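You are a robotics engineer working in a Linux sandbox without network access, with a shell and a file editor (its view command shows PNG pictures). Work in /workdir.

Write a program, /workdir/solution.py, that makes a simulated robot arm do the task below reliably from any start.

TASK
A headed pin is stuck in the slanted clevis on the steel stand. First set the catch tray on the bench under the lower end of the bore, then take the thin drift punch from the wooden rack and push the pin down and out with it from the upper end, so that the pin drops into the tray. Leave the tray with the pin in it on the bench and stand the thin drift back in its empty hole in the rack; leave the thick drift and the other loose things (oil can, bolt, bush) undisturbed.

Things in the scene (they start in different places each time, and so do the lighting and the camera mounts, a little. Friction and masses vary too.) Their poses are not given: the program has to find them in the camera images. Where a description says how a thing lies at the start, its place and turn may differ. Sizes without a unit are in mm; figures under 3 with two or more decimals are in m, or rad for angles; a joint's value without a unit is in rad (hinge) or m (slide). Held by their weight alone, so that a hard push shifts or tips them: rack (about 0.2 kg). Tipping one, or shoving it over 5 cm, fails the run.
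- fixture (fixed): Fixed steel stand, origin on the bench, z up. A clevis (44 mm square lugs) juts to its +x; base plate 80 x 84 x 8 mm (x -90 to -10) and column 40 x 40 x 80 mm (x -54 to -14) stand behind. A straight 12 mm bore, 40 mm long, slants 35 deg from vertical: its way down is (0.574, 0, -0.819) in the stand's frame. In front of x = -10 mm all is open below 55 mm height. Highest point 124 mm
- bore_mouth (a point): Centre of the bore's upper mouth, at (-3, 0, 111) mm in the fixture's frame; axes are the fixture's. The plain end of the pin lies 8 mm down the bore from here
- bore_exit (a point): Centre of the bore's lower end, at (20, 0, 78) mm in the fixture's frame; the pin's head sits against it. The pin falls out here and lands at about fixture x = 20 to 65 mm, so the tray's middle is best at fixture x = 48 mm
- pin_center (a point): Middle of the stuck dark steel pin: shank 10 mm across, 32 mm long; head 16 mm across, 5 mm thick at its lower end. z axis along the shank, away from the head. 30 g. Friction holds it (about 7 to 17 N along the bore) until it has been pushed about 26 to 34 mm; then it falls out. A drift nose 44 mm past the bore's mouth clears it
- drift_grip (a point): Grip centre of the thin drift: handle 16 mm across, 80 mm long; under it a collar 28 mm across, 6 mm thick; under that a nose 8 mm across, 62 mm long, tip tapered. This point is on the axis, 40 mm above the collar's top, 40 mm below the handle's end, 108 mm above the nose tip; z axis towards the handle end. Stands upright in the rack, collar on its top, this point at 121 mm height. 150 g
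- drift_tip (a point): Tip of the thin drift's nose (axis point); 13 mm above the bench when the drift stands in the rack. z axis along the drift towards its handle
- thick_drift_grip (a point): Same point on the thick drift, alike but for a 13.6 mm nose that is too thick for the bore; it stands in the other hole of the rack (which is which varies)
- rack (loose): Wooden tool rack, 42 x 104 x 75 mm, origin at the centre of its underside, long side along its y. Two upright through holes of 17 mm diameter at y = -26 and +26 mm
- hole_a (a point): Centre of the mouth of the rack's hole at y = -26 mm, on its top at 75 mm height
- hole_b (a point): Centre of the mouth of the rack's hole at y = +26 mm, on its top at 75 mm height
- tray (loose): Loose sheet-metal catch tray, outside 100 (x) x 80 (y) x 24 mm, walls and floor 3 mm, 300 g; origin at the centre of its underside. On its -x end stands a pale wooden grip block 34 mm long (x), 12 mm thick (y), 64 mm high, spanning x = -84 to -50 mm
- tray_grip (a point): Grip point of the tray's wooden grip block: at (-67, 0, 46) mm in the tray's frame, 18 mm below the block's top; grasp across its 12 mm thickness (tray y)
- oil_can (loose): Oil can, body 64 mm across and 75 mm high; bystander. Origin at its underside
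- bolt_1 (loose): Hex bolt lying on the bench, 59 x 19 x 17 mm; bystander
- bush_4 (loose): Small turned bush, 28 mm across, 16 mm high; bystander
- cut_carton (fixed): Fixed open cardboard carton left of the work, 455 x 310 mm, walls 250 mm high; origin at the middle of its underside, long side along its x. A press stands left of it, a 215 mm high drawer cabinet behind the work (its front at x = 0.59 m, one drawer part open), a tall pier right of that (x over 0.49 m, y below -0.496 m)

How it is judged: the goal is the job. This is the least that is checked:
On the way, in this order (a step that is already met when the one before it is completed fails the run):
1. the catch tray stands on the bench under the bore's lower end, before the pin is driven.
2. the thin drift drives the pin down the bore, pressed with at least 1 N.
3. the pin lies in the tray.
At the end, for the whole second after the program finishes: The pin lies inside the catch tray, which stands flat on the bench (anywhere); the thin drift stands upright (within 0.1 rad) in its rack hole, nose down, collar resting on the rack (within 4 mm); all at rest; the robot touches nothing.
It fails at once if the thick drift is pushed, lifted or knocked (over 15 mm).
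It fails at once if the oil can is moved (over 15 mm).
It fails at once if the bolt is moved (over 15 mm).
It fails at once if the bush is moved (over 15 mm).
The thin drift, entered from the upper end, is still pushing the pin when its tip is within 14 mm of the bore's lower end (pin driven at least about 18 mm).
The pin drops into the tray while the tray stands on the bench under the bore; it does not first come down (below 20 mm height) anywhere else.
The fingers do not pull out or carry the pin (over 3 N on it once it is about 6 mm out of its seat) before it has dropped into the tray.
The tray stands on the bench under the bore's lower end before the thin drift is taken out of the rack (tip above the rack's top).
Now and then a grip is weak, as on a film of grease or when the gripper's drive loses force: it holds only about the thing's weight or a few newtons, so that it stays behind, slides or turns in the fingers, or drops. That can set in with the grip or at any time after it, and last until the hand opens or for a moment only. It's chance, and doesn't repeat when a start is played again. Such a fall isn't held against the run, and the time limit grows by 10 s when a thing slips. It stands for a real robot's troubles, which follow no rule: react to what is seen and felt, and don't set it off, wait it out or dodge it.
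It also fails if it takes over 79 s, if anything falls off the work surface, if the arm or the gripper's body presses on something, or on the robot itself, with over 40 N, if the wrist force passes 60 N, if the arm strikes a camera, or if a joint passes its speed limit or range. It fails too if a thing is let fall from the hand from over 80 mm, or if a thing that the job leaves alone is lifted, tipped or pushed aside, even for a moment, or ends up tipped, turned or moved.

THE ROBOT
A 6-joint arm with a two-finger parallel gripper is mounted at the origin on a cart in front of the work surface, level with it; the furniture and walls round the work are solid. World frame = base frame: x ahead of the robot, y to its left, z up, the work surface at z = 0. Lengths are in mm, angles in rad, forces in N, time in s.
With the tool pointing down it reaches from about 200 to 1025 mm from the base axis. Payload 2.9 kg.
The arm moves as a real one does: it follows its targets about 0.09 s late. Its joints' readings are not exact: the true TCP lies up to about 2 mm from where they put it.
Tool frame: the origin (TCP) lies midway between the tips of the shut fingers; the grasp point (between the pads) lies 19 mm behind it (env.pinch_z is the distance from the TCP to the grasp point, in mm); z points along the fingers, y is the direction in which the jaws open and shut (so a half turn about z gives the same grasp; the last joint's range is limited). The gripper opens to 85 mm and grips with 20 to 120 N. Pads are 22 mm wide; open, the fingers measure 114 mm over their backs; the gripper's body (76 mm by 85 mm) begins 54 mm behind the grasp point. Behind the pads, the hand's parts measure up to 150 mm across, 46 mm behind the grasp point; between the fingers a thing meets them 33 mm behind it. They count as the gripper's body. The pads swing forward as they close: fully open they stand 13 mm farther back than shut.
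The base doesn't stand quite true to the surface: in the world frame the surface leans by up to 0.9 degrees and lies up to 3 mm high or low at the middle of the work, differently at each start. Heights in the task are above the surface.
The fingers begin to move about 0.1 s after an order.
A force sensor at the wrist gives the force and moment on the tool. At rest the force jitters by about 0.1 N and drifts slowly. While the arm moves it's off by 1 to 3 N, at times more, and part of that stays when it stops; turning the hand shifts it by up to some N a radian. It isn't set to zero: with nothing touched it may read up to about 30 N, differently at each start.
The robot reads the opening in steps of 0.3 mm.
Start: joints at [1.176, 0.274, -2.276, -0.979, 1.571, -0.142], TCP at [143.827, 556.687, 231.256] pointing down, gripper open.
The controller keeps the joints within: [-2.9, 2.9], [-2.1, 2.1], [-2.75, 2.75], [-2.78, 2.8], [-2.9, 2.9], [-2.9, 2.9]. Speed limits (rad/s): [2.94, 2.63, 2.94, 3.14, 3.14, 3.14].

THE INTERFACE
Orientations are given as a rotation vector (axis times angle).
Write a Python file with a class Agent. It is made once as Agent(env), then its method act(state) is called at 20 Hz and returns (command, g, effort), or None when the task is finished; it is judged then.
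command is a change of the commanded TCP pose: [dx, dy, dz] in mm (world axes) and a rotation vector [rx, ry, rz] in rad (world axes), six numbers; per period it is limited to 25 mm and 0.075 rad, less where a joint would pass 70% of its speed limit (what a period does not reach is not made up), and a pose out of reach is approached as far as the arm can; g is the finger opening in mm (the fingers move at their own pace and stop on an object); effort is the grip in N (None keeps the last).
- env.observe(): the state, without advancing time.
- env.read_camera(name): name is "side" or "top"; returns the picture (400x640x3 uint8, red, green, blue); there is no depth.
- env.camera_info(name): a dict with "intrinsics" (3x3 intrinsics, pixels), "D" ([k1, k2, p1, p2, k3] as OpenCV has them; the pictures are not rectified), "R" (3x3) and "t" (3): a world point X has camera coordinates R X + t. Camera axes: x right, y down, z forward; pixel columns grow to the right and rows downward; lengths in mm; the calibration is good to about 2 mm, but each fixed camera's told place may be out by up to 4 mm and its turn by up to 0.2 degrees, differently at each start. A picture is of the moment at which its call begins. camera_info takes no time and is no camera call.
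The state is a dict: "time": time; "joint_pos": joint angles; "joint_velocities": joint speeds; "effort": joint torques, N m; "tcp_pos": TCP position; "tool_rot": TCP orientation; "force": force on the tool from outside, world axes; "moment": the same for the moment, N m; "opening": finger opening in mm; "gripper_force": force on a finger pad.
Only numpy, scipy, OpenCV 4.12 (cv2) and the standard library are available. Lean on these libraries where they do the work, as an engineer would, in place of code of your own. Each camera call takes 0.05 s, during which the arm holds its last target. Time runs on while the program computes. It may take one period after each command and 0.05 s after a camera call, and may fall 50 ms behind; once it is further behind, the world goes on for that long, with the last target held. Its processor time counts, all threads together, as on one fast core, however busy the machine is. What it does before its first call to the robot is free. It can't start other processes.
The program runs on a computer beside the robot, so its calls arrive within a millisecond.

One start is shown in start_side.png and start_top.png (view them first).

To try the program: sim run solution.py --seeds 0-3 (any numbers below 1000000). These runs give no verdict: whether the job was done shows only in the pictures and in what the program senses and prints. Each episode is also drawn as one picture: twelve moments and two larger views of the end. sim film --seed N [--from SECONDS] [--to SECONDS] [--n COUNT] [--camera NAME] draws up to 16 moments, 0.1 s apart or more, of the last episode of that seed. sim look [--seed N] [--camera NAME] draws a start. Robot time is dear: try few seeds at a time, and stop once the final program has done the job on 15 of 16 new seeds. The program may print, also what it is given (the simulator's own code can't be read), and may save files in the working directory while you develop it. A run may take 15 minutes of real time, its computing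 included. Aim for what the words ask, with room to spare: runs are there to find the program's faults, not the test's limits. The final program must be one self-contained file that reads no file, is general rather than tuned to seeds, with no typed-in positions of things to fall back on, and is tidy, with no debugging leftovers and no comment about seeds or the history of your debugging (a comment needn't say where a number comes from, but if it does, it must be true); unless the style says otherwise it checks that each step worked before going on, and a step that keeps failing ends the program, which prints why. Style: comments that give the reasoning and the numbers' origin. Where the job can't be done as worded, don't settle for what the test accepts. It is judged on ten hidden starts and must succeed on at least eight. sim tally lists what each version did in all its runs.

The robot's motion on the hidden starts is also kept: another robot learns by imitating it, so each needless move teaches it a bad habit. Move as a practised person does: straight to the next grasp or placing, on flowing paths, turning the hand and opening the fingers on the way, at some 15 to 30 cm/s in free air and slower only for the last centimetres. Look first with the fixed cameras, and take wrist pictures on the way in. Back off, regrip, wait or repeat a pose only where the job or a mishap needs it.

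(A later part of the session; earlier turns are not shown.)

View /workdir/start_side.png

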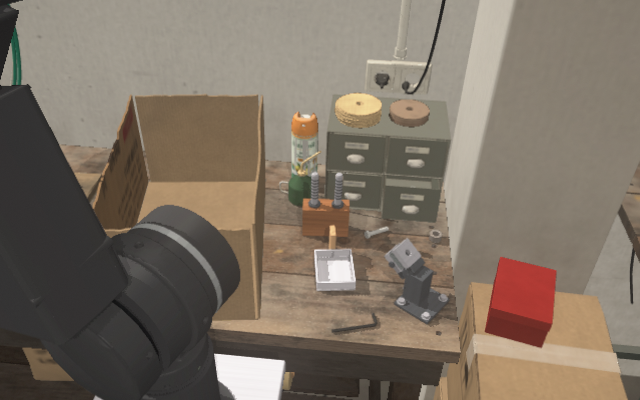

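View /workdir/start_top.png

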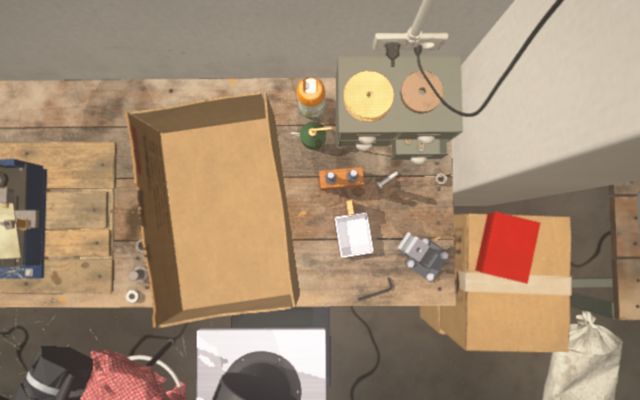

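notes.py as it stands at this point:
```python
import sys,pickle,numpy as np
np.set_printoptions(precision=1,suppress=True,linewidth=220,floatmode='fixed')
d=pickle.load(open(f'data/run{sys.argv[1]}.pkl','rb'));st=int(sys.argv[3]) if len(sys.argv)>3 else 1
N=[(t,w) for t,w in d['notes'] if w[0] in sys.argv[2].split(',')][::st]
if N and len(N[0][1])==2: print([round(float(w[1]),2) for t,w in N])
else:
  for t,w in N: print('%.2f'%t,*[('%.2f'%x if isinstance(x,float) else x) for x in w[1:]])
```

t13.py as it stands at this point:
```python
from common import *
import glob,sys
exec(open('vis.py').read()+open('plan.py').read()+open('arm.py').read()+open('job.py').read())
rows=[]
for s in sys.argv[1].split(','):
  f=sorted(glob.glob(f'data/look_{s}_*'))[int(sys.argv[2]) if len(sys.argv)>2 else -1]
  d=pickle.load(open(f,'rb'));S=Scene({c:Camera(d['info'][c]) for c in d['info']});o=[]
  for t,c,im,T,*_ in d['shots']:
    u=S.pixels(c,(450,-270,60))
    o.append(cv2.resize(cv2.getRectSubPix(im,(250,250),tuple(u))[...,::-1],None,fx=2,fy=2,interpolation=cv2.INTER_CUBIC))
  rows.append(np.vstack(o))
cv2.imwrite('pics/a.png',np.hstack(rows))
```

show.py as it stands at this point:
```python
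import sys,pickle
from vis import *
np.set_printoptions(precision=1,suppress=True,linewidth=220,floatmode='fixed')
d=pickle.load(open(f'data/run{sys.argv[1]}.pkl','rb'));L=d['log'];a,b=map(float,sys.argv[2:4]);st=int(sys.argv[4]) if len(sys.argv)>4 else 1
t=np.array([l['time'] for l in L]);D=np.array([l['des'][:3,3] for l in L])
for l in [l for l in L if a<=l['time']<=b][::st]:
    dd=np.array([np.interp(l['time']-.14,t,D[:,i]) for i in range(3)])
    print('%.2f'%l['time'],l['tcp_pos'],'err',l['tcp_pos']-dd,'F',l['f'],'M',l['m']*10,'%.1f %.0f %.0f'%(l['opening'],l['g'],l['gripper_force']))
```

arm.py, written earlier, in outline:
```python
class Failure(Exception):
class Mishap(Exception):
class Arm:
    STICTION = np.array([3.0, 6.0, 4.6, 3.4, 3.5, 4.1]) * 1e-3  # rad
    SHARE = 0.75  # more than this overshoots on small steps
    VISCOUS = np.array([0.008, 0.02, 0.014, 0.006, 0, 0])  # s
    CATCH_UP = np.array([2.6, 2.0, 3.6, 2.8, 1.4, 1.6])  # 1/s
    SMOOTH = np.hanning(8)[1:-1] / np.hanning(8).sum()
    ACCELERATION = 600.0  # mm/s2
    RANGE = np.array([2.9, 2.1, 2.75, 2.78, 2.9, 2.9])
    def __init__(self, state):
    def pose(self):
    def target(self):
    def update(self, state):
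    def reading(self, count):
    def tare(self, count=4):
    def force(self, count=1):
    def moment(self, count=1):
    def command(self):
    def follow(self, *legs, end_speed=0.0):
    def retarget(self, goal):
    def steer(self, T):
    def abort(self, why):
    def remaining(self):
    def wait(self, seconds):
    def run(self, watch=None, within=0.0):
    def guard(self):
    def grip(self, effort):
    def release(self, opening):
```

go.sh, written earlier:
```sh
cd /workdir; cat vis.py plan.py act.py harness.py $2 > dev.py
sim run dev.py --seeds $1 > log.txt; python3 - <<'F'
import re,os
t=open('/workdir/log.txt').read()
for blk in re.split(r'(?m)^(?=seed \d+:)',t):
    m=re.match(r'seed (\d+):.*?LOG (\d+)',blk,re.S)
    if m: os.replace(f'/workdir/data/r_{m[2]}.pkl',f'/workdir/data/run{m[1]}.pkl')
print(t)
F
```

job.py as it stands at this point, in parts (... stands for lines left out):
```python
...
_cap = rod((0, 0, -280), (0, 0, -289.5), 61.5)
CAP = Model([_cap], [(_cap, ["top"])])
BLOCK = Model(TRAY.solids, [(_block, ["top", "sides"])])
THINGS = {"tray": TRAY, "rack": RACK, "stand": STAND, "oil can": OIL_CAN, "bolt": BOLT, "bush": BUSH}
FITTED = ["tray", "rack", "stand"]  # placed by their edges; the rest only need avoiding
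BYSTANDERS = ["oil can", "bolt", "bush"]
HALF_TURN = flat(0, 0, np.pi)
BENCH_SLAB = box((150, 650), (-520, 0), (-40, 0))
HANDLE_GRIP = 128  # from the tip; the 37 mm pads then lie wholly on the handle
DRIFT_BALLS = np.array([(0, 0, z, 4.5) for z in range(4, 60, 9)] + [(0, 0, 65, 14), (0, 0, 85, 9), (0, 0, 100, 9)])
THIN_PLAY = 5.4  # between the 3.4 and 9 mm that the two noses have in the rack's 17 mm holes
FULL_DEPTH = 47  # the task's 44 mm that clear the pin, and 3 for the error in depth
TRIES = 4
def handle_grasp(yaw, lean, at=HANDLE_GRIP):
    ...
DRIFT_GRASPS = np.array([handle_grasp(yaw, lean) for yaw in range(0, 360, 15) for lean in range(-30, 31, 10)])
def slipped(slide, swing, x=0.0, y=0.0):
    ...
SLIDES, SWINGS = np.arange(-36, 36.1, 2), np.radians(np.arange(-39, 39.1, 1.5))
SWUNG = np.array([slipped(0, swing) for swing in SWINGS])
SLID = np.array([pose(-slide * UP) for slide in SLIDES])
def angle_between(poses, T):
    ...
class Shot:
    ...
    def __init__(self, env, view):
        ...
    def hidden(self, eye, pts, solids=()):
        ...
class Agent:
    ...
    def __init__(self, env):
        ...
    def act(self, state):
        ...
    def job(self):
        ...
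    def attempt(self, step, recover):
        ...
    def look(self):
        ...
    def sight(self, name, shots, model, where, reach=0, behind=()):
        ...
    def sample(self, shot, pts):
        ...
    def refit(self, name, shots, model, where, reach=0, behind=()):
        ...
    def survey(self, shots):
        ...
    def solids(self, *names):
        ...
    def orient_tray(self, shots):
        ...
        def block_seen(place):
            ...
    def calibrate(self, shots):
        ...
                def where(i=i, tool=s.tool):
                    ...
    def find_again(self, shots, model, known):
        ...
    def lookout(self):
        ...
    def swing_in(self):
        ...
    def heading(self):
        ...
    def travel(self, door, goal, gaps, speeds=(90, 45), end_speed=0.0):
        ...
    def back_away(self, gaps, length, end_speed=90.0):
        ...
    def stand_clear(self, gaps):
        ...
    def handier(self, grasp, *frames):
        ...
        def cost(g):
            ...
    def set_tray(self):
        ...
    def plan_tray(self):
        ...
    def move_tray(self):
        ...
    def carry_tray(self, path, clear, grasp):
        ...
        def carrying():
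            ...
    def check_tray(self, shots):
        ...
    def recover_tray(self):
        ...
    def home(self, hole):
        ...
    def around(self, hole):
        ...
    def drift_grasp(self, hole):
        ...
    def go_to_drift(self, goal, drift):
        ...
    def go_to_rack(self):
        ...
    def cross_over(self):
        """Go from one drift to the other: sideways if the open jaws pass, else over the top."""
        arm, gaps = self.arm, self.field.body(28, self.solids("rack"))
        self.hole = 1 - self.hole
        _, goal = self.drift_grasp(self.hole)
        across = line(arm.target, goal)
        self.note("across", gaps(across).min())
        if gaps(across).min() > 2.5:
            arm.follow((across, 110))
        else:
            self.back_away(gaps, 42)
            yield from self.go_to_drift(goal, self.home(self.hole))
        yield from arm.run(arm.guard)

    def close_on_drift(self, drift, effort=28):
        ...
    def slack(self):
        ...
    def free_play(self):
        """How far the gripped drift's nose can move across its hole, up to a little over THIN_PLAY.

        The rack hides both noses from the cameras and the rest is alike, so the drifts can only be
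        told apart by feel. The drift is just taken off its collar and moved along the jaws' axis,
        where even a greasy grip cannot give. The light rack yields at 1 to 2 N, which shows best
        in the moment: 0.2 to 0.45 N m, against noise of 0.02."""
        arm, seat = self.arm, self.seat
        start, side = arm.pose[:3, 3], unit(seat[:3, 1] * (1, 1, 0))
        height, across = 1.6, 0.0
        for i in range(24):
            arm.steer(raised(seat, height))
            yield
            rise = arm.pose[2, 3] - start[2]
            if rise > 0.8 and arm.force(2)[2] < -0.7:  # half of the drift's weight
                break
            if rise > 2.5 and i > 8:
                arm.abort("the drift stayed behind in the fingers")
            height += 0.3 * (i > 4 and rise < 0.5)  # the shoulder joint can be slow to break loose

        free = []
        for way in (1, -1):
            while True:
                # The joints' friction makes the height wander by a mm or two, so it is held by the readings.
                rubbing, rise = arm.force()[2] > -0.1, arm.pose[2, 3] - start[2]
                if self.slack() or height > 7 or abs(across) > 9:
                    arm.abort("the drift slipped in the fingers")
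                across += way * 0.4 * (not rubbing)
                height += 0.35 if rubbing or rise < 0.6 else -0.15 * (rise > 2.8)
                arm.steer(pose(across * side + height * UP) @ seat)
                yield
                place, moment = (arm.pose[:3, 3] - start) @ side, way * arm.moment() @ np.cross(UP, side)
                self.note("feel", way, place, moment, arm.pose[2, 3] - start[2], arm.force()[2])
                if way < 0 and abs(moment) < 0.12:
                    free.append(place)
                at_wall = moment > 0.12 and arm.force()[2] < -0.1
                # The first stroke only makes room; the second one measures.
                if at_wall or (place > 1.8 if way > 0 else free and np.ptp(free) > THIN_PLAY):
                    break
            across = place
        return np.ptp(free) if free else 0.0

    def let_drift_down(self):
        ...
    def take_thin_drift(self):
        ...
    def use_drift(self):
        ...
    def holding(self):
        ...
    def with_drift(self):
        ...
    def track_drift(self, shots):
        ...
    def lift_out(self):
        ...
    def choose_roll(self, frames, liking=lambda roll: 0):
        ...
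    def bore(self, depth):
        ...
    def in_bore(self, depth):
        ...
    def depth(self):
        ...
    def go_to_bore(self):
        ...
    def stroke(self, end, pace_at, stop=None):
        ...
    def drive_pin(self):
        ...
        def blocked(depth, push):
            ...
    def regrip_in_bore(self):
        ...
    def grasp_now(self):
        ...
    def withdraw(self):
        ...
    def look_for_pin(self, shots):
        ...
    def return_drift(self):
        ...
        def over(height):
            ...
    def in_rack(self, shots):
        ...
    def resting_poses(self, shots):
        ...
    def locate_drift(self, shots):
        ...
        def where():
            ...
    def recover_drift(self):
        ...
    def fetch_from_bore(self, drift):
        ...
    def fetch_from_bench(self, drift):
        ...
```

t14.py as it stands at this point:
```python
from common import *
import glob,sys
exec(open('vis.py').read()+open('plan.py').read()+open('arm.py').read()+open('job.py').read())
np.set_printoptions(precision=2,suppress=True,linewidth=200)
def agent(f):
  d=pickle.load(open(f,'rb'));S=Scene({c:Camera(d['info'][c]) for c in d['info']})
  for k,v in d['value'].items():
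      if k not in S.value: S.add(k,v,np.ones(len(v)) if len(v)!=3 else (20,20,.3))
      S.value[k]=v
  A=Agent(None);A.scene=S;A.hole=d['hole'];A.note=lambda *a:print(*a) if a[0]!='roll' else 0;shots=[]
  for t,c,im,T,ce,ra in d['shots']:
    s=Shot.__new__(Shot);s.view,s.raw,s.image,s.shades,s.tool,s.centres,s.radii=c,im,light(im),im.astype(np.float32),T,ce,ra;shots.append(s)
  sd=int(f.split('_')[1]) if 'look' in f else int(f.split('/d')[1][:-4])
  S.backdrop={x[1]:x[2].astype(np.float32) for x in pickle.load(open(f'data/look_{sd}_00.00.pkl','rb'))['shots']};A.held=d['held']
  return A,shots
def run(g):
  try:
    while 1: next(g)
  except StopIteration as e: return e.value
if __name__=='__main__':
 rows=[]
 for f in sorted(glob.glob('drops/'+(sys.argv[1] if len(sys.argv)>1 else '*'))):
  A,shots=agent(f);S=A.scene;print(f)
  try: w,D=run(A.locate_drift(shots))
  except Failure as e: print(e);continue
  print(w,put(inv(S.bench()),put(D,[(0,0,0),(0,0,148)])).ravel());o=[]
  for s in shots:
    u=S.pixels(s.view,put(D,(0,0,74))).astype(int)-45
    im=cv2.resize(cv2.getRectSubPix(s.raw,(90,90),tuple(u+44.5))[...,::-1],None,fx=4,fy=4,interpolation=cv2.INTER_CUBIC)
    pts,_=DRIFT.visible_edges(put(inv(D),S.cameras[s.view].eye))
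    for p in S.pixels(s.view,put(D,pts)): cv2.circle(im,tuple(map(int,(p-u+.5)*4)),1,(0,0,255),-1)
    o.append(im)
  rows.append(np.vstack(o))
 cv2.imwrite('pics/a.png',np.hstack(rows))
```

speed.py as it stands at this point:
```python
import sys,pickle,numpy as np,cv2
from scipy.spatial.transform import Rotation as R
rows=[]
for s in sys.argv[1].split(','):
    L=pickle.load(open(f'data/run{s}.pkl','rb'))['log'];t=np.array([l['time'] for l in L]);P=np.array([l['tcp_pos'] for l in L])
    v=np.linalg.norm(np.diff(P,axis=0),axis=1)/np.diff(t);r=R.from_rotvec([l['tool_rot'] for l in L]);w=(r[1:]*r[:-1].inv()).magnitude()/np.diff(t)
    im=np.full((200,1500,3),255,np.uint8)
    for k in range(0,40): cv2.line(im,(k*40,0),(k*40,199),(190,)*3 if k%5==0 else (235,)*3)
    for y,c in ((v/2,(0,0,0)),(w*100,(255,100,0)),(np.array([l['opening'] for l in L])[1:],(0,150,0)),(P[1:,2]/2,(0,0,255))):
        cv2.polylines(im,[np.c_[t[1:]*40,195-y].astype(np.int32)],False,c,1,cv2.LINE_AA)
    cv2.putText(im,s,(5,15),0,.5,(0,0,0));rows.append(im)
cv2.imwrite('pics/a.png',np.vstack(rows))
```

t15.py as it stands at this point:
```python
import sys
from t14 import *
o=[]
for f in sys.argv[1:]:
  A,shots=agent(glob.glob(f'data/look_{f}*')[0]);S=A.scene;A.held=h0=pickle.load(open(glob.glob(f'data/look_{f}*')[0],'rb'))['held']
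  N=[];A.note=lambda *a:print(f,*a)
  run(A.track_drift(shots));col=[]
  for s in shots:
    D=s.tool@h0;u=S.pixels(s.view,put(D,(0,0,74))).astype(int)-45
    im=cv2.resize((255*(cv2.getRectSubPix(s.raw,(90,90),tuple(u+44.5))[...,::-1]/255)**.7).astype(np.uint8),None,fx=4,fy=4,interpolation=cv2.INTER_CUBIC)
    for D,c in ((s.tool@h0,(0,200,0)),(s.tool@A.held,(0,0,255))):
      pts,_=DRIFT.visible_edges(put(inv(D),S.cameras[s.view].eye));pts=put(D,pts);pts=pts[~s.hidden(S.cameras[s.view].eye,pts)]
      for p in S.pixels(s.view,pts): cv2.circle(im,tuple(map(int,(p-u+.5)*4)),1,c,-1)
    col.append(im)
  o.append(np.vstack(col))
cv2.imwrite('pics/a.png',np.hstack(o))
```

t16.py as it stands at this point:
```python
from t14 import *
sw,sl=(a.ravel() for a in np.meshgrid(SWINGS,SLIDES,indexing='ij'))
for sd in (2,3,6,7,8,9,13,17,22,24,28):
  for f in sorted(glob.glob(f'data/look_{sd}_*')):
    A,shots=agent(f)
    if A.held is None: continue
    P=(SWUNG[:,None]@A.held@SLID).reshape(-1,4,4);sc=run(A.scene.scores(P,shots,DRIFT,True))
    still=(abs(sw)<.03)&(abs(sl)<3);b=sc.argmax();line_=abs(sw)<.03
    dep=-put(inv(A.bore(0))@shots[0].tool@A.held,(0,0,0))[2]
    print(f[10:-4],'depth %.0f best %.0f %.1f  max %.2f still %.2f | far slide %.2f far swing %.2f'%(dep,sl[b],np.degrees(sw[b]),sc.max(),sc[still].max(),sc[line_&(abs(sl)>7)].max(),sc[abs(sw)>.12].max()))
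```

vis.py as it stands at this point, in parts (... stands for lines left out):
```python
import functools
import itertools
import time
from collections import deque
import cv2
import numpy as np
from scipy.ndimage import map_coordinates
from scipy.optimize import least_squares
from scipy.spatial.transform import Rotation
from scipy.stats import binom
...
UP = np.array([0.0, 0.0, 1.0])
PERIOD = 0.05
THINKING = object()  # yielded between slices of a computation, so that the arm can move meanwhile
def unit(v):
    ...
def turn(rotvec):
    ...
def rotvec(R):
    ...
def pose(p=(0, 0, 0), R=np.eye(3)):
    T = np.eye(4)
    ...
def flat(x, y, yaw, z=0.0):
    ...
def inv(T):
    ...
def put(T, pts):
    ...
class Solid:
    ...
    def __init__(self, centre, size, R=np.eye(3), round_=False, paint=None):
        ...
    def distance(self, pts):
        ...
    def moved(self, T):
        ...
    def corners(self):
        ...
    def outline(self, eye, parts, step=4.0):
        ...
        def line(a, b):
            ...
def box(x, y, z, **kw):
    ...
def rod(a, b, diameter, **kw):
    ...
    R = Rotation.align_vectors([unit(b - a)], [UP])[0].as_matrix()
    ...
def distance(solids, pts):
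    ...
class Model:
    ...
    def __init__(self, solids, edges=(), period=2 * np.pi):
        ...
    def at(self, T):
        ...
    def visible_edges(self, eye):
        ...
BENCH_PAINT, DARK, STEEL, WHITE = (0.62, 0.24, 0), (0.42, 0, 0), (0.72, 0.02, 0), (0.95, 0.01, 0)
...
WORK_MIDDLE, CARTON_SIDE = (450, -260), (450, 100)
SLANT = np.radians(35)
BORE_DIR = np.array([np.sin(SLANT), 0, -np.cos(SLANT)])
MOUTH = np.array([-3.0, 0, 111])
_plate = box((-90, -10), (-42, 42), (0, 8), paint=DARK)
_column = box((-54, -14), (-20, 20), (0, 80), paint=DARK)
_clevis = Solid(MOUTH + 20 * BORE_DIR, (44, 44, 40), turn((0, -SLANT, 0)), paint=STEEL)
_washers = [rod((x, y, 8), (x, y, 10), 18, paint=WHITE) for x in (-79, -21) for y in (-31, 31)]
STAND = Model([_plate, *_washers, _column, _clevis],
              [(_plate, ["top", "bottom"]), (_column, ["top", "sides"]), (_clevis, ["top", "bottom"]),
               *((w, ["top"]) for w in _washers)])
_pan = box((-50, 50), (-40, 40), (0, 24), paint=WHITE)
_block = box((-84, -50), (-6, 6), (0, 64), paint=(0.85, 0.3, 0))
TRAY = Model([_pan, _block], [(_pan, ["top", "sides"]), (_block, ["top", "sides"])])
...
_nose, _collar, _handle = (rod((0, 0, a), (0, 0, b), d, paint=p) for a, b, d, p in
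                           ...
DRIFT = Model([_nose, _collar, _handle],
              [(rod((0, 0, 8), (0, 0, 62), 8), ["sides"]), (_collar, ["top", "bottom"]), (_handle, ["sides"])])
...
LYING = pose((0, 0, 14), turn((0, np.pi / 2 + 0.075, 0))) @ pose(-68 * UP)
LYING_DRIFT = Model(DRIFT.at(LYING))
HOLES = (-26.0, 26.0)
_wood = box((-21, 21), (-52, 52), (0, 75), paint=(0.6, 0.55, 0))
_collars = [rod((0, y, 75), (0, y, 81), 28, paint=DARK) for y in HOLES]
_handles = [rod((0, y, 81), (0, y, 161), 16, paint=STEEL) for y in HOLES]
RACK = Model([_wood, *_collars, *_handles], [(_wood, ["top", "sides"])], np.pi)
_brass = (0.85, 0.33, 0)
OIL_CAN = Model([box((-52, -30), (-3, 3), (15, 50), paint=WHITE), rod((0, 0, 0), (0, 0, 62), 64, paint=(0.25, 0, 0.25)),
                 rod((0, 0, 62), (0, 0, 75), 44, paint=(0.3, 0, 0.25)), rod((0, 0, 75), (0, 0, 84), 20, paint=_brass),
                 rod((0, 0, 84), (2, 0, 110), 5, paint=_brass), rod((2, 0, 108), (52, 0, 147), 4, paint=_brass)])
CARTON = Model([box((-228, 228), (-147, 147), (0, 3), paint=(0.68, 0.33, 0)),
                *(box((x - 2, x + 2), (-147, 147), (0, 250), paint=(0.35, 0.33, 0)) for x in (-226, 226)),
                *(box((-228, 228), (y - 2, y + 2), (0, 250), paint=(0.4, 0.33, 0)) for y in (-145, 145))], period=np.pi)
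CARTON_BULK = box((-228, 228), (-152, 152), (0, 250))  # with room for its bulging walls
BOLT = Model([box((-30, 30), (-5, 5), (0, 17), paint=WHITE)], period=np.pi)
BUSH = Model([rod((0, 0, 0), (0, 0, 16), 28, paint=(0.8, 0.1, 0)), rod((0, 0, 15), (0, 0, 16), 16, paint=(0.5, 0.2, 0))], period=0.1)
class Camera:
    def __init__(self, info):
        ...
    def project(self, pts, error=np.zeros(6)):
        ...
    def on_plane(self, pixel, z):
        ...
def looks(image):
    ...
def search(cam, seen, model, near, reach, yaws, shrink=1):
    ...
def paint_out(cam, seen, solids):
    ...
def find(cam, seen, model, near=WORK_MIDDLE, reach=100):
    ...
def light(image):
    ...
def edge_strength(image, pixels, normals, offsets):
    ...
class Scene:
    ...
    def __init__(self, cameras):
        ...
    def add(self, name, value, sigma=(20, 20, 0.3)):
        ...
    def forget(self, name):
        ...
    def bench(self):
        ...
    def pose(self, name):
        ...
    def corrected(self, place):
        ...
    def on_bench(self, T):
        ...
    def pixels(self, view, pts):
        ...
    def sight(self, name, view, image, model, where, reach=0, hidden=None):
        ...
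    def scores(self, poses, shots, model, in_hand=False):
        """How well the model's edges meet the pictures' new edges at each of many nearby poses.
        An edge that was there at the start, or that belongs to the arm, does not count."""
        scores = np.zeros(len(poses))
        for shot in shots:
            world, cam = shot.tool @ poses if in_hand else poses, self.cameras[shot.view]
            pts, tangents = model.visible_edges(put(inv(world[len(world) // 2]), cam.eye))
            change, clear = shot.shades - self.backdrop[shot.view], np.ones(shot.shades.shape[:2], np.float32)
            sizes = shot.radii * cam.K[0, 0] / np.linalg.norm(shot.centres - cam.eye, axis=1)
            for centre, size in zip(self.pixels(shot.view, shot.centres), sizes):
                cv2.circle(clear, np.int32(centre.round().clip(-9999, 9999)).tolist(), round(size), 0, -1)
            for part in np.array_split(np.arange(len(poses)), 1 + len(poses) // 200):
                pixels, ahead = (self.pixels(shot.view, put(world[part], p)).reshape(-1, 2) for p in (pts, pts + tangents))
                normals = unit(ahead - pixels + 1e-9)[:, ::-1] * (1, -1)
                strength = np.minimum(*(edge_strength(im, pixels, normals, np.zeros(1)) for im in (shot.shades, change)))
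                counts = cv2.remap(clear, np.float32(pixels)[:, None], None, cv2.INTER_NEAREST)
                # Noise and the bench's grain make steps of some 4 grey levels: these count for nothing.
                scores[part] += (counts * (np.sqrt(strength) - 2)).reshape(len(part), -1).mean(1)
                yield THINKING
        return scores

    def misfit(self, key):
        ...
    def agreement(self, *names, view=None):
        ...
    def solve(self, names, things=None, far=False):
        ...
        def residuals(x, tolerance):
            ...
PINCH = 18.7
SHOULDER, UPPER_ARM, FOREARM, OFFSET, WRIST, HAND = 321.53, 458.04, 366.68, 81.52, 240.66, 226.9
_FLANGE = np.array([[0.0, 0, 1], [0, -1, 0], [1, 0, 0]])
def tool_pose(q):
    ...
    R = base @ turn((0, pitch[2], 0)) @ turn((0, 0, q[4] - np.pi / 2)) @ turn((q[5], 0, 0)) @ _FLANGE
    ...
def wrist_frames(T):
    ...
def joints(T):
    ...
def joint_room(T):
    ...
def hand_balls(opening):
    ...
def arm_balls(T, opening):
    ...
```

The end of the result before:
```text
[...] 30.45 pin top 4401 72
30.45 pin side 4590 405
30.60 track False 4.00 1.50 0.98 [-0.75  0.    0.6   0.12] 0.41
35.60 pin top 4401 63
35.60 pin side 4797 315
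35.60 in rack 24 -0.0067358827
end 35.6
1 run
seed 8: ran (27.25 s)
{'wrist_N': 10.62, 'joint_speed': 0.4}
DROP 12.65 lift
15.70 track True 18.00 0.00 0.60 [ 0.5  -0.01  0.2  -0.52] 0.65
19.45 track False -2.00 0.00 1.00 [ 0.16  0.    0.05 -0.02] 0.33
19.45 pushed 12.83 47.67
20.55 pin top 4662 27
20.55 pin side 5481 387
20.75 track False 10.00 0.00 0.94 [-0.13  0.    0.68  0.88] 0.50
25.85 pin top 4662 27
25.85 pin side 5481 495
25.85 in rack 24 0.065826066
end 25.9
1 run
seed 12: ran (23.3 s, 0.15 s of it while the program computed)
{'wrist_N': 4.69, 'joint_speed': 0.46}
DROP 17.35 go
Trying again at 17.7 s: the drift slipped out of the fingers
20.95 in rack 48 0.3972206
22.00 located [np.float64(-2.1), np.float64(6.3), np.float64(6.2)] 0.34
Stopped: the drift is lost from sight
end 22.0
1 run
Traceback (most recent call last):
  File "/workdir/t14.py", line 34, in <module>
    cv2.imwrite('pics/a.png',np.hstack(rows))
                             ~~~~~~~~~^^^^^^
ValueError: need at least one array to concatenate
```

```bash
cd /workdir; python3 notes.py 5 play,across,"drift grasp",route; python3 notes.py 5 feel | awk '$1>12 && $1<19' | head -80
```

```text
2.70 0 10.38 6
7.95 0 0.00 12.76
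7.95 1 0.00 16.00
8.10 0 9.38 6
12.10 1 2.76
12.30 0 0.00 12.83
12.30 -15.42
12.40 0 9.38 6
16.65 0 2.12
16.85 1 0.00 16.00
16.85 -0.16
16.95 0 9.38 6
20.45 1 2.64
20.65 0 0.00 12.83
20.65 -0.15
20.75 0 9.38 6
24.55 0 5.44
25.15 0 10.83 6
35.20 0 16.00 6
12.05 -1 -0.32 0.02 1.66 -1.56
12.10 -1 -0.93 0.35 1.54 -0.87
16.05 1 0.63 0.01 2.16 -1.45
16.10 1 1.16 0.01 2.76 -0.76
16.15 1 1.94 -0.02 3.23 -1.07
16.20 -1 2.57 0.00 3.56 -0.92
16.25 -1 2.91 0.06 3.55 -1.58
16.30 -1 2.88 0.00 3.55 -1.48
16.35 -1 2.88 -0.00 3.55 -1.45
16.40 -1 2.85 0.02 3.53 -1.15
16.45 -1 2.55 -0.00 3.14 -1.03
16.50 -1 2.05 0.01 2.35 -1.04
16.55 -1 1.44 -0.00 1.39 -1.51
16.60 -1 0.79 -0.03 0.51 -1.59
16.65 -1 0.15 0.20 -0.02 -0.27
```

```bash
cd /workdir; python3 - <<'E'
s=open('job.py').read()
a=s.index("                # The joints' friction makes"); b=s.index("                # The first stroke only")
s=s[:a]+'''                rise = arm.pose[2, 3] - start[2]
                place, moment = (arm.pose[:3, 3] - start) @ side, way * arm.moment() @ np.cross(UP, side)
                self.note("feel", way, place, moment, rise, arm.force()[2])
                if self.slack() or height > 7.5 or abs(across) > 9:
                    arm.abort("the drift slipped in the fingers")
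                # The joints' friction makes the height wander by up to 2 mm. A collar that is
                # back on the rack would feel like the hole's wall, so it is lifted off first.
                rubbing = rise < 0.6 or arm.force()[2] > -0.1
                if way < 0 and abs(moment) < 0.12:
                    free.append(place)
                at_wall = moment > 0.12 and not rubbing
'''+s[b:]
s=s.replace('''                    break
            across = place
''','''                    break
                across += way * 0.4 * (not rubbing)
                height += 0.35 if rubbing or rise < 1 else -0.15 * (rise > 3.5)
                arm.steer(pose(across * side + height * UP) @ seat)
                yield
            across = place
''')
s=s.replace('''        arm, gaps = self.arm, self.field.body(28, self.solids("rack"))
        self.hole = 1 - self.hole''','''        arm, gaps = self.arm, self.field.body(36, self.solids("rack"))
        self.hole = 1 - self.hole''').replace('''            arm.follow((across, 110))
''','''            arm.opening = 36
            arm.follow((across, 110))
''')
s=s.replace("            self.back_away(gaps, 42)\n            yield from self.go_to_drift","            self.back_away(self.field.body(28, self.solids(\"rack\")), 42)\n            yield from self.go_to_drift")
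open('job.py','w').write(s)
E
sed -n '/def free_play/,/def let_drift/p' job.py; bash go.sh 0,1,18,5,19,20 | grep -v -E "shift|pin "
```

```text
    def free_play(self):
        """How far the gripped drift's nose can move across its hole, up to a little over THIN_PLAY.

        The rack hides both noses from the cameras and the rest is alike, so the drifts can only be
        told apart by feel. The drift is just taken off its collar and moved along the jaws' axis,
        where even a greasy grip cannot give. The light rack yields at 1 to 2 N, which shows best
        in the moment: 0.2 to 0.45 N m, against noise of 0.02."""
        arm, seat = self.arm, self.seat
        start, side = arm.pose[:3, 3], unit(seat[:3, 1] * (1, 1, 0))
        height, across = 1.6, 0.0
        for i in range(24):
            arm.steer(raised(seat, height))
            yield
            rise = arm.pose[2, 3] - start[2]
            if rise > 0.8 and arm.force(2)[2] < -0.7:  # half of the drift's weight
                break
            if rise > 2.5 and i > 8:
                arm.abort("the drift stayed behind in the fingers")
            height += 0.3 * (i > 4 and rise < 0.5)  # the shoulder joint can be slow to break loose

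        free = []
        for way in (1, -1):
            while True:
                rise = arm.pose[2, 3] - start[2]
                place, moment = (arm.pose[:3, 3] - start) @ side, way * arm.moment() @ np.cross(UP, side)
                self.note("feel", way, place, moment, rise, arm.force()[2])
                if self.slack() or height > 7.5 or abs(across) > 9:
                    arm.abort("the drift slipped in the fingers")
                # The joints' friction makes the height wander by up to 2 mm. A collar that is
                # back on the rack would feel like the hole's wall, so it is lifted off first.
                rubbing = rise < 0.6 or arm.force()[2] > -0.1
                if way < 0 and abs(moment) < 0.12:
                    free.append(place)
                at_wall = moment > 0.12 and not rubbing
                # The first stroke only makes room; the second one measures.
                if at_wall or (place > 1.8 if way > 0 else free and np.ptp(free) > THIN_PLAY):
                    break
                across += way * 0.4 * (not rubbing)
                height += 0.35 if rubbing or rise < 1 else -0.15 * (rise > 3.5)
                arm.steer(pose(across * side + height * UP) @ seat)
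                yield
            across = place
        return np.ptp(free) if free else 0.0

    def let_drift_down(self):
seed 0: ran (4.5 s)
{'wrist_N': 1.41, 'joint_speed': 0.19}
Stopped: a loose thing lies where the tray must stand, and it is to be left undisturbed
end 3.2
seed 1: ran (4.45 s)
{'wrist_N': 1.43, 'joint_speed': 0.19}
Stopped: a loose thing lies where the tray must stand, and it is to be left undisturbed
end 3.1
seed 18: ran (4.45 s)
{'wrist_N': 1.43, 'joint_speed': 0.19}
Stopped: a loose thing lies where the tray must stand, and it is to be left undisturbed
end 3.1
seed 5: ran (31.75 s)
{'wrist_N': 12.16, 'joint_speed': 0.44}
2.75 option 12 20.00 0.00 11.50 14.54 15.00
10.10 tray check 0.93 15.97 [-1.97  1.07  0.01]
12.10 play 1 2.67
17.15 play 0 5.66
20.30 track False -4.00 0.00 1.00 [-0.26  0.    0.81  0.72] 0.57
23.90 track False 2.00 1.50 1.00 [0.89 0.   0.09 0.49] 0.49
23.90 pushed 14.52 48.47
25.25 track False 2.00 1.50 1.00 [0.25 0.01 0.4  0.39] 0.67
30.35 in rack 24 0.04060278
end 30.4
seed 19: ran (30.6 s)
{'wrist_N': 28.99, 'joint_speed': 0.39}
3.20 option 12 10.00 10.00 5.65 5.34 17.00
10.25 tray check 0.96 17.85 [ 0.48 -1.65  0.01]
12.30 play 1 3.15
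16.80 play 0 5.56
19.45 track False 6.00 1.50 0.95 [1.82 0.01 0.97 0.08] 0.67
23.05 track False 2.00 0.00 1.00 [ 1.57 -0.   -0.03 -0.41] 0.51
23.05 pushed 15.27 49.22
24.40 track False 0.00 0.00 1.00 [0.49 0.   0.61 1.22] 0.61
29.20 in rack 24 0.0196536
end 29.2
seed 20: ran (29.25 s)
{'wrist_N': 20.01, 'joint_speed': 0.4}
3.05 option 34 25.00 0.00 5.73 10.75 15.00
9.85 tray check 0.80 15.52 [-2.96 -0.19  0.03]
11.90 play 0 2.95
14.60 play 1 5.46
17.80 track False 0.00 0.00 1.00 [ 0.34 -0.    0.04  0.44] 0.68
21.35 track False 0.00 1.50 1.00 [-0.17  0.    0.06 -0.04] 0.54
21.35 pushed 13.56 47.35
22.65 track False 0.00 0.00 1.00 [-0.68  0.    0.56  0.08] 0.70
27.85 in rack 24 0.0089940075
end 27.9
6 run
```

```bash
cd /workdir; cat > t17.py <<'E'
from t14 import *
o=[]
for sd in sys.argv[1].split(','):
  A,shots=agent(f'data/look_{sd}_00.00.pkl');A.note=lambda *a:0;run(A.survey(shots));S=A.scene;St=S.pose('stand')
  print(sd,{n:np.r_[put(inv(St),S.pose(n)[:3,3])[:2],np.degrees(S.value[n][2]-S.value['stand'][2])%180].round() for n in ('bolt','bush')})
  X,Y=np.meshgrid(np.arange(-100,170,.5),np.arange(120,-120,-.5));uv=S.pixels('top',put(St,np.dstack([X,Y,0*X+8]))).astype(np.float32)
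  im=cv2.remap(shots[0].raw,uv,None,cv2.INTER_CUBIC)[...,::-1].copy()
  for x in (-10,20,50,65): cv2.circle(im,(int((x+100)*2),240),3,(0,0,255),-1)
  cv2.rectangle(im,(2*92,140),(2*172,340),(255,0,0));o.append(im)
cv2.imwrite('pics/a.png',np.hstack(o))
E
python3 t17.py 0,1,18
```

View /workdir/pics/a.png

```text
0 {'bolt': array([82., 19., 43.]), 'bush': array([  56., -107.,  129.])}
1 {'bolt': array([  80., -143.,   37.]), 'bush': array([ 70.,   4., 131.])}
18 {'bolt': array([55., -2., 74.]), 'bush': array([-33., -96., 111.])}
```

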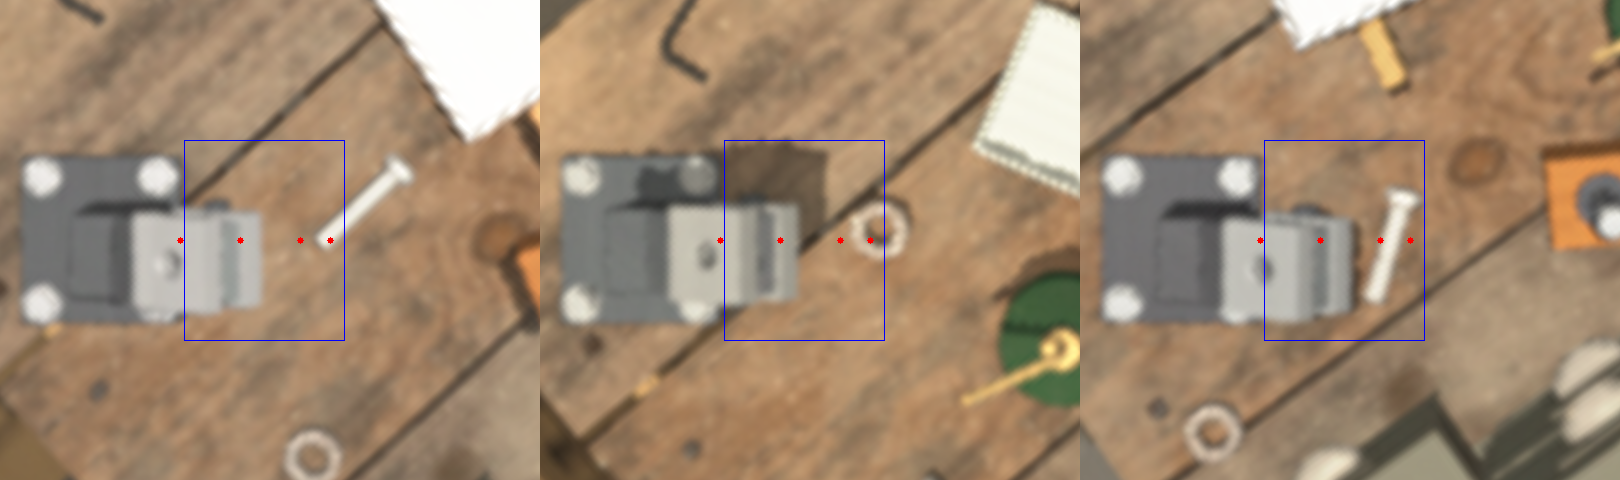

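```bash
cd /workdir; F="shift|option|play|tray check|track|pin "
(cat drop.py; echo "LONG=.3; WIDE=21; TRIG=lambda s,st: s.phase=='back' and np.linalg.norm((s.arm.pose-s.seat)[:2,3])<75") > x.py; bash go.sh 14,16,25 x.py | grep -v -E "$F"; python3 t13.py 14,16,25 6
```

View /workdir/pics/a.png

```text
seed 14: ran (28.43 s, 0.08 s of it while the program computed)
{'wrist_N': 14.68, 'joint_speed': 0.35}
Trying again at 11.3 s: the drift slipped in the fingers
19.90 pushed 16.90 48.77
DROP 22.95 back
Trying again at 23.4 s: the drift slipped out of the fingers
26.30 in rack 48 0.42672554
27.03 located [np.float64(-2.0), np.float64(6.9), np.float64(5.3)] 0.57
The drift is found: bench
Stopped: the fallen drift lies where the hand cannot take it
end 27.1
seed 16: ran (28.05 s)
{'wrist_N': 13.78, 'joint_speed': 0.4}
Trying again at 11.2 s: the drift slipped in the fingers
19.65 pushed 16.63 48.94
DROP 22.65 back
Trying again at 23.1 s: the drift slipped out of the fingers
25.90 in rack 48 0.39687502
26.65 located [np.float64(-1.7), np.float64(7.3), np.float64(6.6)] 0.58
The drift is found: bench
Stopped: the fallen drift lies where the hand cannot take it
end 26.8
seed 25: ran (27.77 s, 0.07 s of it while the program computed)
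{'wrist_N': 23.98, 'joint_speed': 0.37}
19.25 pushed 16.55 48.12
DROP 22.4 back
Trying again at 22.9 s: the drift slipped out of the fingers
25.70 in rack 48 0.4023641
26.48 located [np.float64(-1.2), np.float64(4.3), np.float64(3.8)] 0.52
Stopped: the drift is lost from sight
end 26.5
3 run
```

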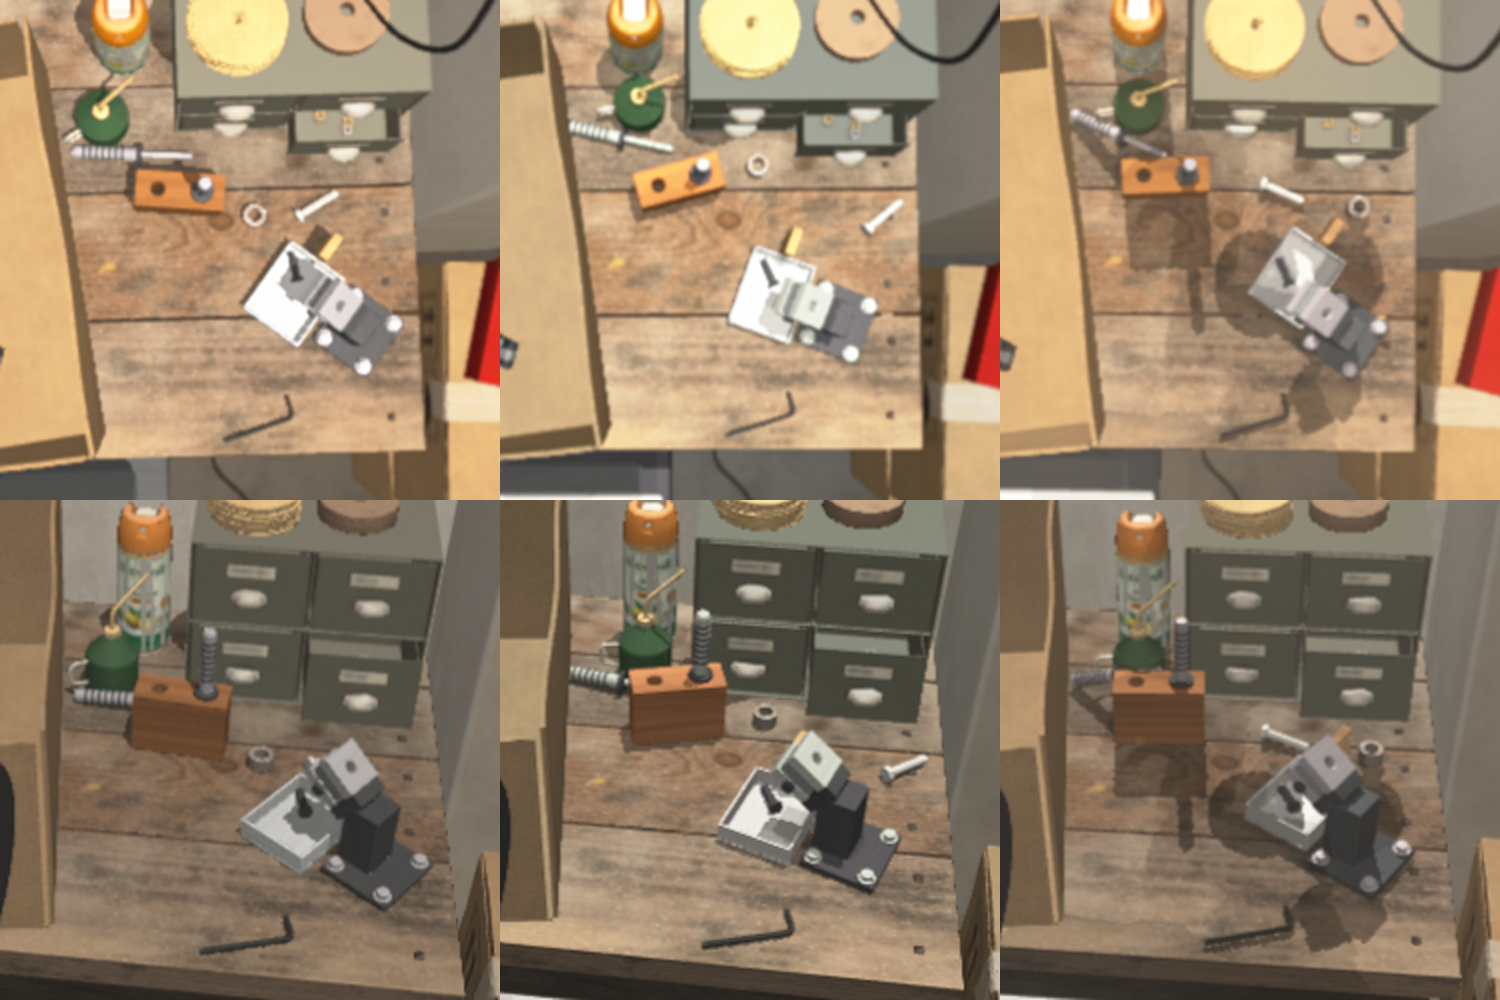

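```bash
cd /workdir; python3 show.py 14 10.9 11.5; python3 show.py 16 10.8 11.4; cat > x.py <<'E'


_H = Agent
class Agent(_H):
    done = False
    def return_drift(s):
        if not s.done:
            s.done = True; arm = s.arm
            D = pose((440, -150, 8), turn((1.0, 0, 0)))
            roll, _ = s.choose_roll([D]); G = D @ roll @ inv(s.held)
            yield from s.travel(raised(G, 60), G, s.with_drift())
            yield from arm.run()
            yield from arm.release(40)
            yield from arm.wait(.5)
            s.held = None
            raise Mishap('dropped on purpose')
        yield from _H.return_drift(s)
E
F="shift|option|play|tray check|track|pin "; bash go.sh 26,27 x.py | grep -v -E "$F"
```

```text
10.90 [ 522.8 -167.4  123.1] err [ 0.1 -0.3  0.7] F [-0.0  0.2  0.6] M [-0.0 -0.0 -0.1] 28.1 0 0
10.95 [ 522.9 -167.3  123.1] err [ 0.1 -0.2  0.7] F [0.1 0.2 0.4] M [-0.0  0.0  0.0] 22.2 0 0
11.00 [ 522.9 -167.3  123.2] err [ 0.2 -0.2  0.8] F [-0.2 -0.7  1.3] M [-0.7  1.8 -0.0] 15.1 0 31
11.05 [ 522.9 -167.3  123.2] err [ 0.2 -0.1  0.8] F [ 0.3 -0.2  0.4] M [-0.8 -0.4  0.1] 15.1 0 28
11.10 [ 522.9 -167.2  123.2] err [ 0.2 -0.1  0.8] F [ 0.2 -0.6  0.3] M [-1.3 -0.5 -0.0] 15.1 0 28
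11.15 [ 522.9 -167.2  123.2] err [ 0.2 -0.1  0.8] F [ 0.2 -0.7  0.3] M [-1.6 -0.5 -0.0] 15.1 0 28
11.20 [ 523.1 -167.3  123.7] err [ 0.4 -0.1  1.0] F [ 0.2 -0.2 -1.2] M [-0.0 -0.2 -0.0] 15.1 0 28
11.25 [ 523.2 -167.3  124.7] err [ 0.4 -0.2  0.7] F [ 0.3 -0.4 -0.7] M [ 0.0  0.1 -0.0] 15.4 0 22
11.30 [ 523.2 -167.3  125.5] err [ 0.5 -0.2  1.6] F [ 0.2 -0.5 -0.2] M [-0.0  0.6 -0.1] 15.7 28 8
11.35 [ 523.5 -167.4  126.3] err [ 0.8 -0.3  2.3] F [-0.2 -0.6 -0.3] M [-0.3  1.3 -0.1] 15.7 28 7
11.40 [ 523.8 -167.2  127.0] err [1.3 0.0 2.8] F [-0.3 -0.3 -0.1] M [-0.4  1.2 -0.0] 15.7 28 7
11.45 [ 524.1 -166.7  127.7] err [0.9 0.6 2.2] F [0.4 0.1 0.8] M [ 0.2 -0.1 -0.0] 21.6 28 0
11.50 [ 523.9 -166.5  127.7] err [0.7 0.8 2.2] F [-0.2 -0.2 -0.2] M [-0.1  0.1 -0.0] 27.5 0 0
10.80 [ 527.9 -155.4  124.7] err [0.3 0.3 0.7] F [0.0 0.1 0.2] M [ 0.1 -0.0  0.0] 22.2 0 0
10.85 [ 527.9 -155.5  124.7] err [0.4 0.3 0.8] F [-1.7 -0.3  6.5] M [-0.7  3.1 -0.1] 15.1 0 30
10.90 [ 528.0 -155.5  124.8] err [0.4 0.3 0.8] F [-1.3  0.4  2.4] M [ 0.0  2.5 -0.0] 15.1 0 27
10.95 [ 527.9 -155.5  124.8] err [0.4 0.3 0.8] F [-1.1  0.3  3.6] M [-0.2  2.0 -0.0] 15.1 0 27
11.00 [ 527.9 -155.5  124.7] err [0.4 0.3 0.8] F [-1.0  0.0  3.7] M [-0.4  1.8 -0.1] 15.1 0 27
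11.05 [ 528.1 -155.5  125.3] err [0.5 0.3 1.0] F [ 0.1 -0.1 -1.7] M [ 0.1 -0.4 -0.1] 15.1 0 27
11.10 [ 528.1 -155.6  126.3] err [0.6 0.2 0.7] F [ 0.0 -0.4 -1.8] M [-0.1 -0.1  0.0] 15.4 0 22
11.15 [ 528.2 -155.6  127.1] err [0.6 0.2 1.6] F [-0.5  0.3 -0.7] M [-0.1  0.6 -0.1] 16.0 28 5
11.20 [ 528.5 -155.7  127.9] err [1.0 0.1 2.4] F [-0.5  0.6 -0.4] M [-0.2  1.5 -0.1] 16.0 28 4
11.25 [ 528.6 -156.0  128.7] err [ 1.2 -0.2  2.8] F [-0.8  0.2 -0.1] M [-0.2  1.2 -0.1] 16.0 28 3
11.30 [ 528.8 -156.0  129.4] err [ 0.6 -0.4  2.2] F [ 0.3  0.6 -0.1] M [ 0.3 -0.2 -0.0] 21.9 28 0
11.35 [ 528.6 -155.9  129.5] err [ 0.5 -0.3  2.4] F [-0.1 -0.1 -0.0] M [-0.1 -0.0 -0.0] 27.5 0 0
11.40 [ 528.2 -155.7  129.2] err [ 0.2 -0.1  2.1] F [ 0.0  0.0 -0.3] M [-0.2  0.0 -0.1] 28.1 0 0
seed 26: stopped at 27.45 s: the arm or the gripper's body pressed on something with over 40 N (gripper body on fixture_c38) (27.45 s, 0.07 s of it while the program computed)
{'wrist_N': 41.09, 'joint_speed': 0.43}
21.93 pushed 14.10 10.24
The drift slid back in the fingers: pushing on.
23.73 pushed 18.55 49.24
seed 27: stopped at 24.20 s: the arm or the gripper's body pressed on something with over 40 N (gripper body on fixture_c38) (24.2 s, 0.06 s of it while the program computed)
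{'wrist_N': 42.3, 'joint_speed': 0.41}
19.91 pushed 16.32 48.30
2 run
```

```bash
cd /workdir; grep -E "track|pushed|pin " log.txt | head -8; ls data/look_26* data/run26* ; ls data | grep -E "^k_" | tail -14
```

```text
    17.88 track True 36.00 -1.50 0.58 [ 0.93  0.   -0.02 -0.02] 0.31
    21.93 track True -36.00 1.50 0.33 [-0.5  -0.   -0.53  1.19] 0.61
    21.93 pushed 14.10 10.24
    23.73 track False 6.00 1.50 0.93 [2.04 0.   0.71 0.14] 0.56
    23.73 pushed 18.55 49.24
    24.88 pin top 4257 90
    24.88 pin side 3231 567
    25.07 track False 2.00 0.00 1.00 [-1.19 -0.   -0.66  0.51] 0.65
data/look_26_00.00.pkl
data/look_26_04.55.pkl
data/look_26_10.18.pkl
data/look_26_17.32.pkl
data/look_26_21.68.pkl
data/look_26_23.52.pkl
data/look_26_24.68.pkl
ls: cannot access 'data/run26*': No such file or directory
```

```bash
cd /workdir; sed -i 's/run(A.track_drift(shots))/run(A.track_drift(shots,39))/' t15.py; python3 t15.py 26_17 2_20 19_18 24_17 8_15
```

View /workdir/pics/a.png

```text
26_17 track True 36.0 -1.5000000000000002 0.5828168920616896 [ 0.93  0.   -0.02 -0.02] 0.308411214953271
2_20 track False 6.0 1.5000000000000002 0.9673844706048126 [-0.95 -0.    0.87  0.82] 0.608
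19_18 track False 6.0 1.5000000000000002 0.9507687566325197 [1.82 0.01 0.97 0.08] 0.6739130434782609
24_17 track False 4.0 1.5000000000000002 0.9813190187823544 [0.52 0.   0.63 0.75] 0.5983606557377049
8_15 track True 18.0 0.0 0.5951361565908209 [ 0.5  -0.01  0.2  -0.52] 0.647887323943662
```

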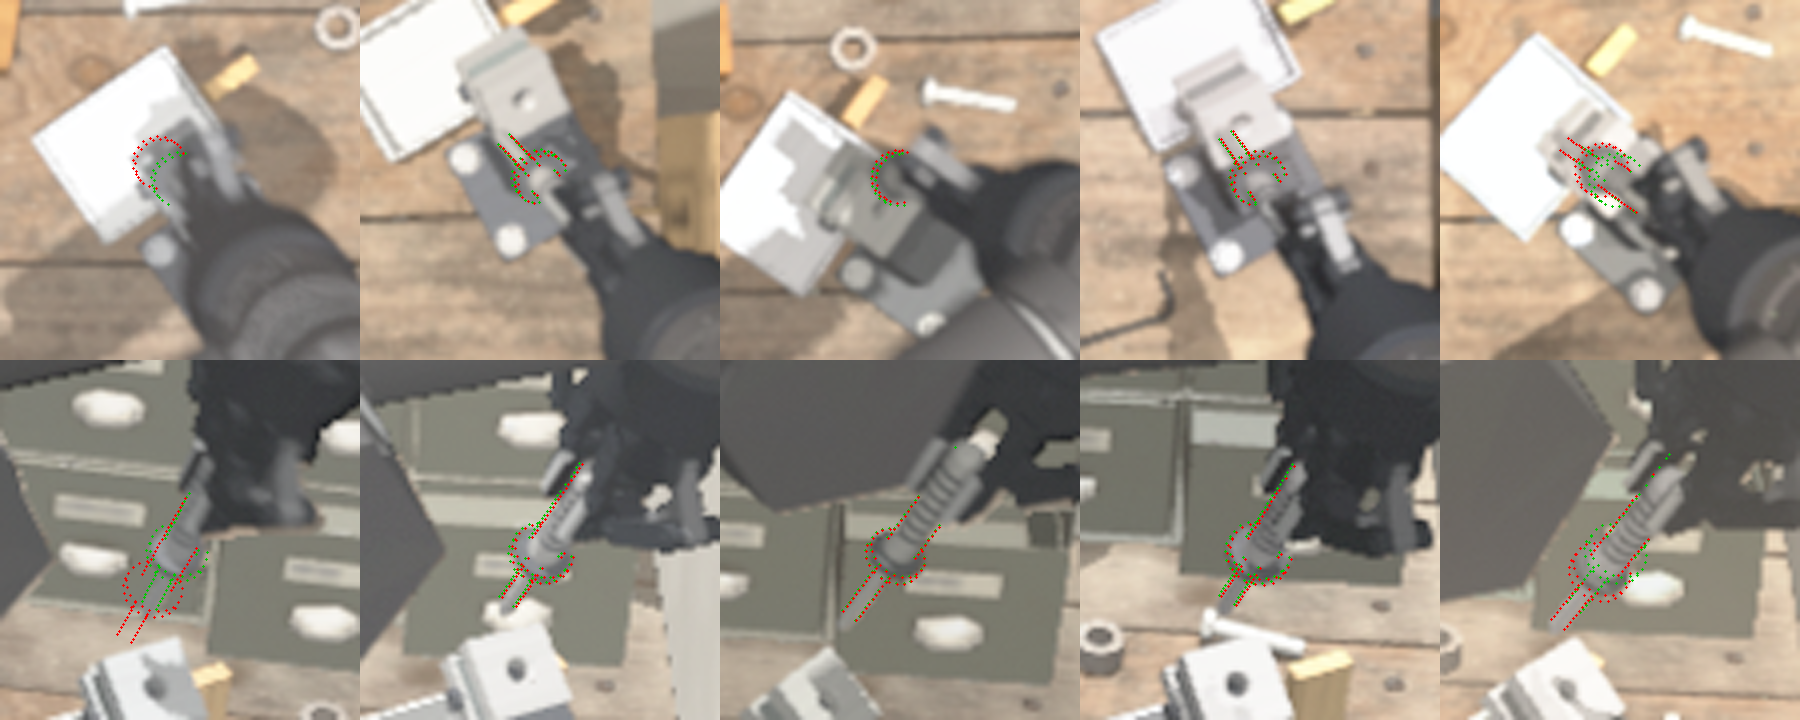

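```bash
cd /workdir; cat > t16.py <<'E'
from t14 import *
import t14
SWINGS=np.radians(np.arange(-39,39.1,1.5));SLIDES=np.arange(-36,36.1,2);SWUNG=np.array([slipped(0,a) for a in SWINGS]);SLID=np.array([pose(-a*UP) for a in SLIDES])
sw,sl=(a.ravel() for a in np.meshgrid(SWINGS,SLIDES,indexing='ij'))
R=[]
for sd in (2,5,6,8,9,13,14,16,17,19,20,22,24,25,26,27,28):
  for f in sorted(glob.glob(f'data/look_{sd}_*')):
    A,shots=agent(f)
    if A.held is None: continue
    dep=-put(inv(A.bore(0))@shots[0].tool@A.held,(0,0,0))[2]
    P=(SWUNG[:,None]@A.held@SLID).reshape(-1,4,4);m=(abs(sw)<.08)|(dep<-9)
    sc=np.full(len(P),-9.);sc[m]=run(A.scene.scores(P[m],shots,DRIFT,True))
    still=(abs(sw)<.03)&(abs(sl)<3);b=sc.argmax();far=(abs(sl)>11)|(abs(sw)>.12)
    r=sc[still].max()/sc[far].max();R.append(r)
    if r<1.1: print(f[10:-4],'depth %.0f best %.0f %.1f  max %.2f still/max %.2f  still/far %.2f'%(dep,sl[b],np.degrees(sw[b]),sc.max(),sc[still].max()/sc.max(),r))
print(len(R),np.median(R))
E
python3 t16.py; sed -i 's/(counts \* (np.sqrt(strength) - 2))/(counts * (np.sqrt(np.minimum(strength, 30)) - 2))/' vis.py; python3 t16.py;  sed -i 's/minimum(strength, 30)/minimum(strength, 16)/' vis.py; python3 t16.py
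```

```text
2_20.50 depth -49 best 6 1.5  max 3.27 still/max 0.97  still/far 1.02
8_15.00 depth -21 best 18 0.0  max 5.57 still/max 0.60  still/far 0.60
8_20.35 depth -1 best 10 0.0  max 3.64 still/max 0.94  still/far 0.95
22_20.55 depth -0 best 6 0.0  max 4.93 still/max 0.94  still/far 1.09
26_17.32 depth -10 best 36 -1.5  max 3.59 still/max 0.58  still/far 0.58
26_21.68 depth 45 best -36 1.5  max 4.01 still/max 0.33  still/far 0.33
27_19.66 depth 45 best 2 0.0  max 4.67 still/max 1.00  still/far 1.10
52 1.3083787064544703
2_20.50 depth -49 best 6 1.5  max 2.67 still/max 1.00  still/far 1.06
8_15.00 depth -21 best 14 0.0  max 3.85 still/max 0.68  still/far 0.68
8_20.35 depth -1 best 18 0.0  max 2.61 still/max 0.94  still/far 0.94
22_20.55 depth -0 best 6 0.0  max 3.64 still/max 0.97  still/far 1.09
24_17.30 depth -39 best 4 1.5  max 2.65 still/max 0.97  still/far 1.09
26_17.32 depth -10 best 20 -4.5  max 2.30 still/max 0.85  still/far 0.85
26_21.68 depth 45 best -30 1.5  max 2.74 still/max 0.39  still/far 0.39
26_23.52 depth 46 best 6 1.5  max 2.64 still/max 0.92  still/far 1.10
52 1.287645689294516
8_15.00 depth -21 best 14 0.0  max 2.58 still/max 0.69  still/far 0.69
8_20.35 depth -1 best 10 0.0  max 1.72 still/max 0.91  still/far 0.92
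22_20.55 depth -0 best 6 0.0  max 2.43 still/max 0.98  still/far 1.08
26_17.32 depth -10 best 10 0.0  max 1.67 still/max 0.96  still/far 0.99
26_21.68 depth 45 best -30 1.5  max 1.89 still/max 0.34  still/far 0.34
26_23.52 depth 46 best 6 1.5  max 1.58 still/max 0.91  still/far 1.03
52 1.2634536857400163
```

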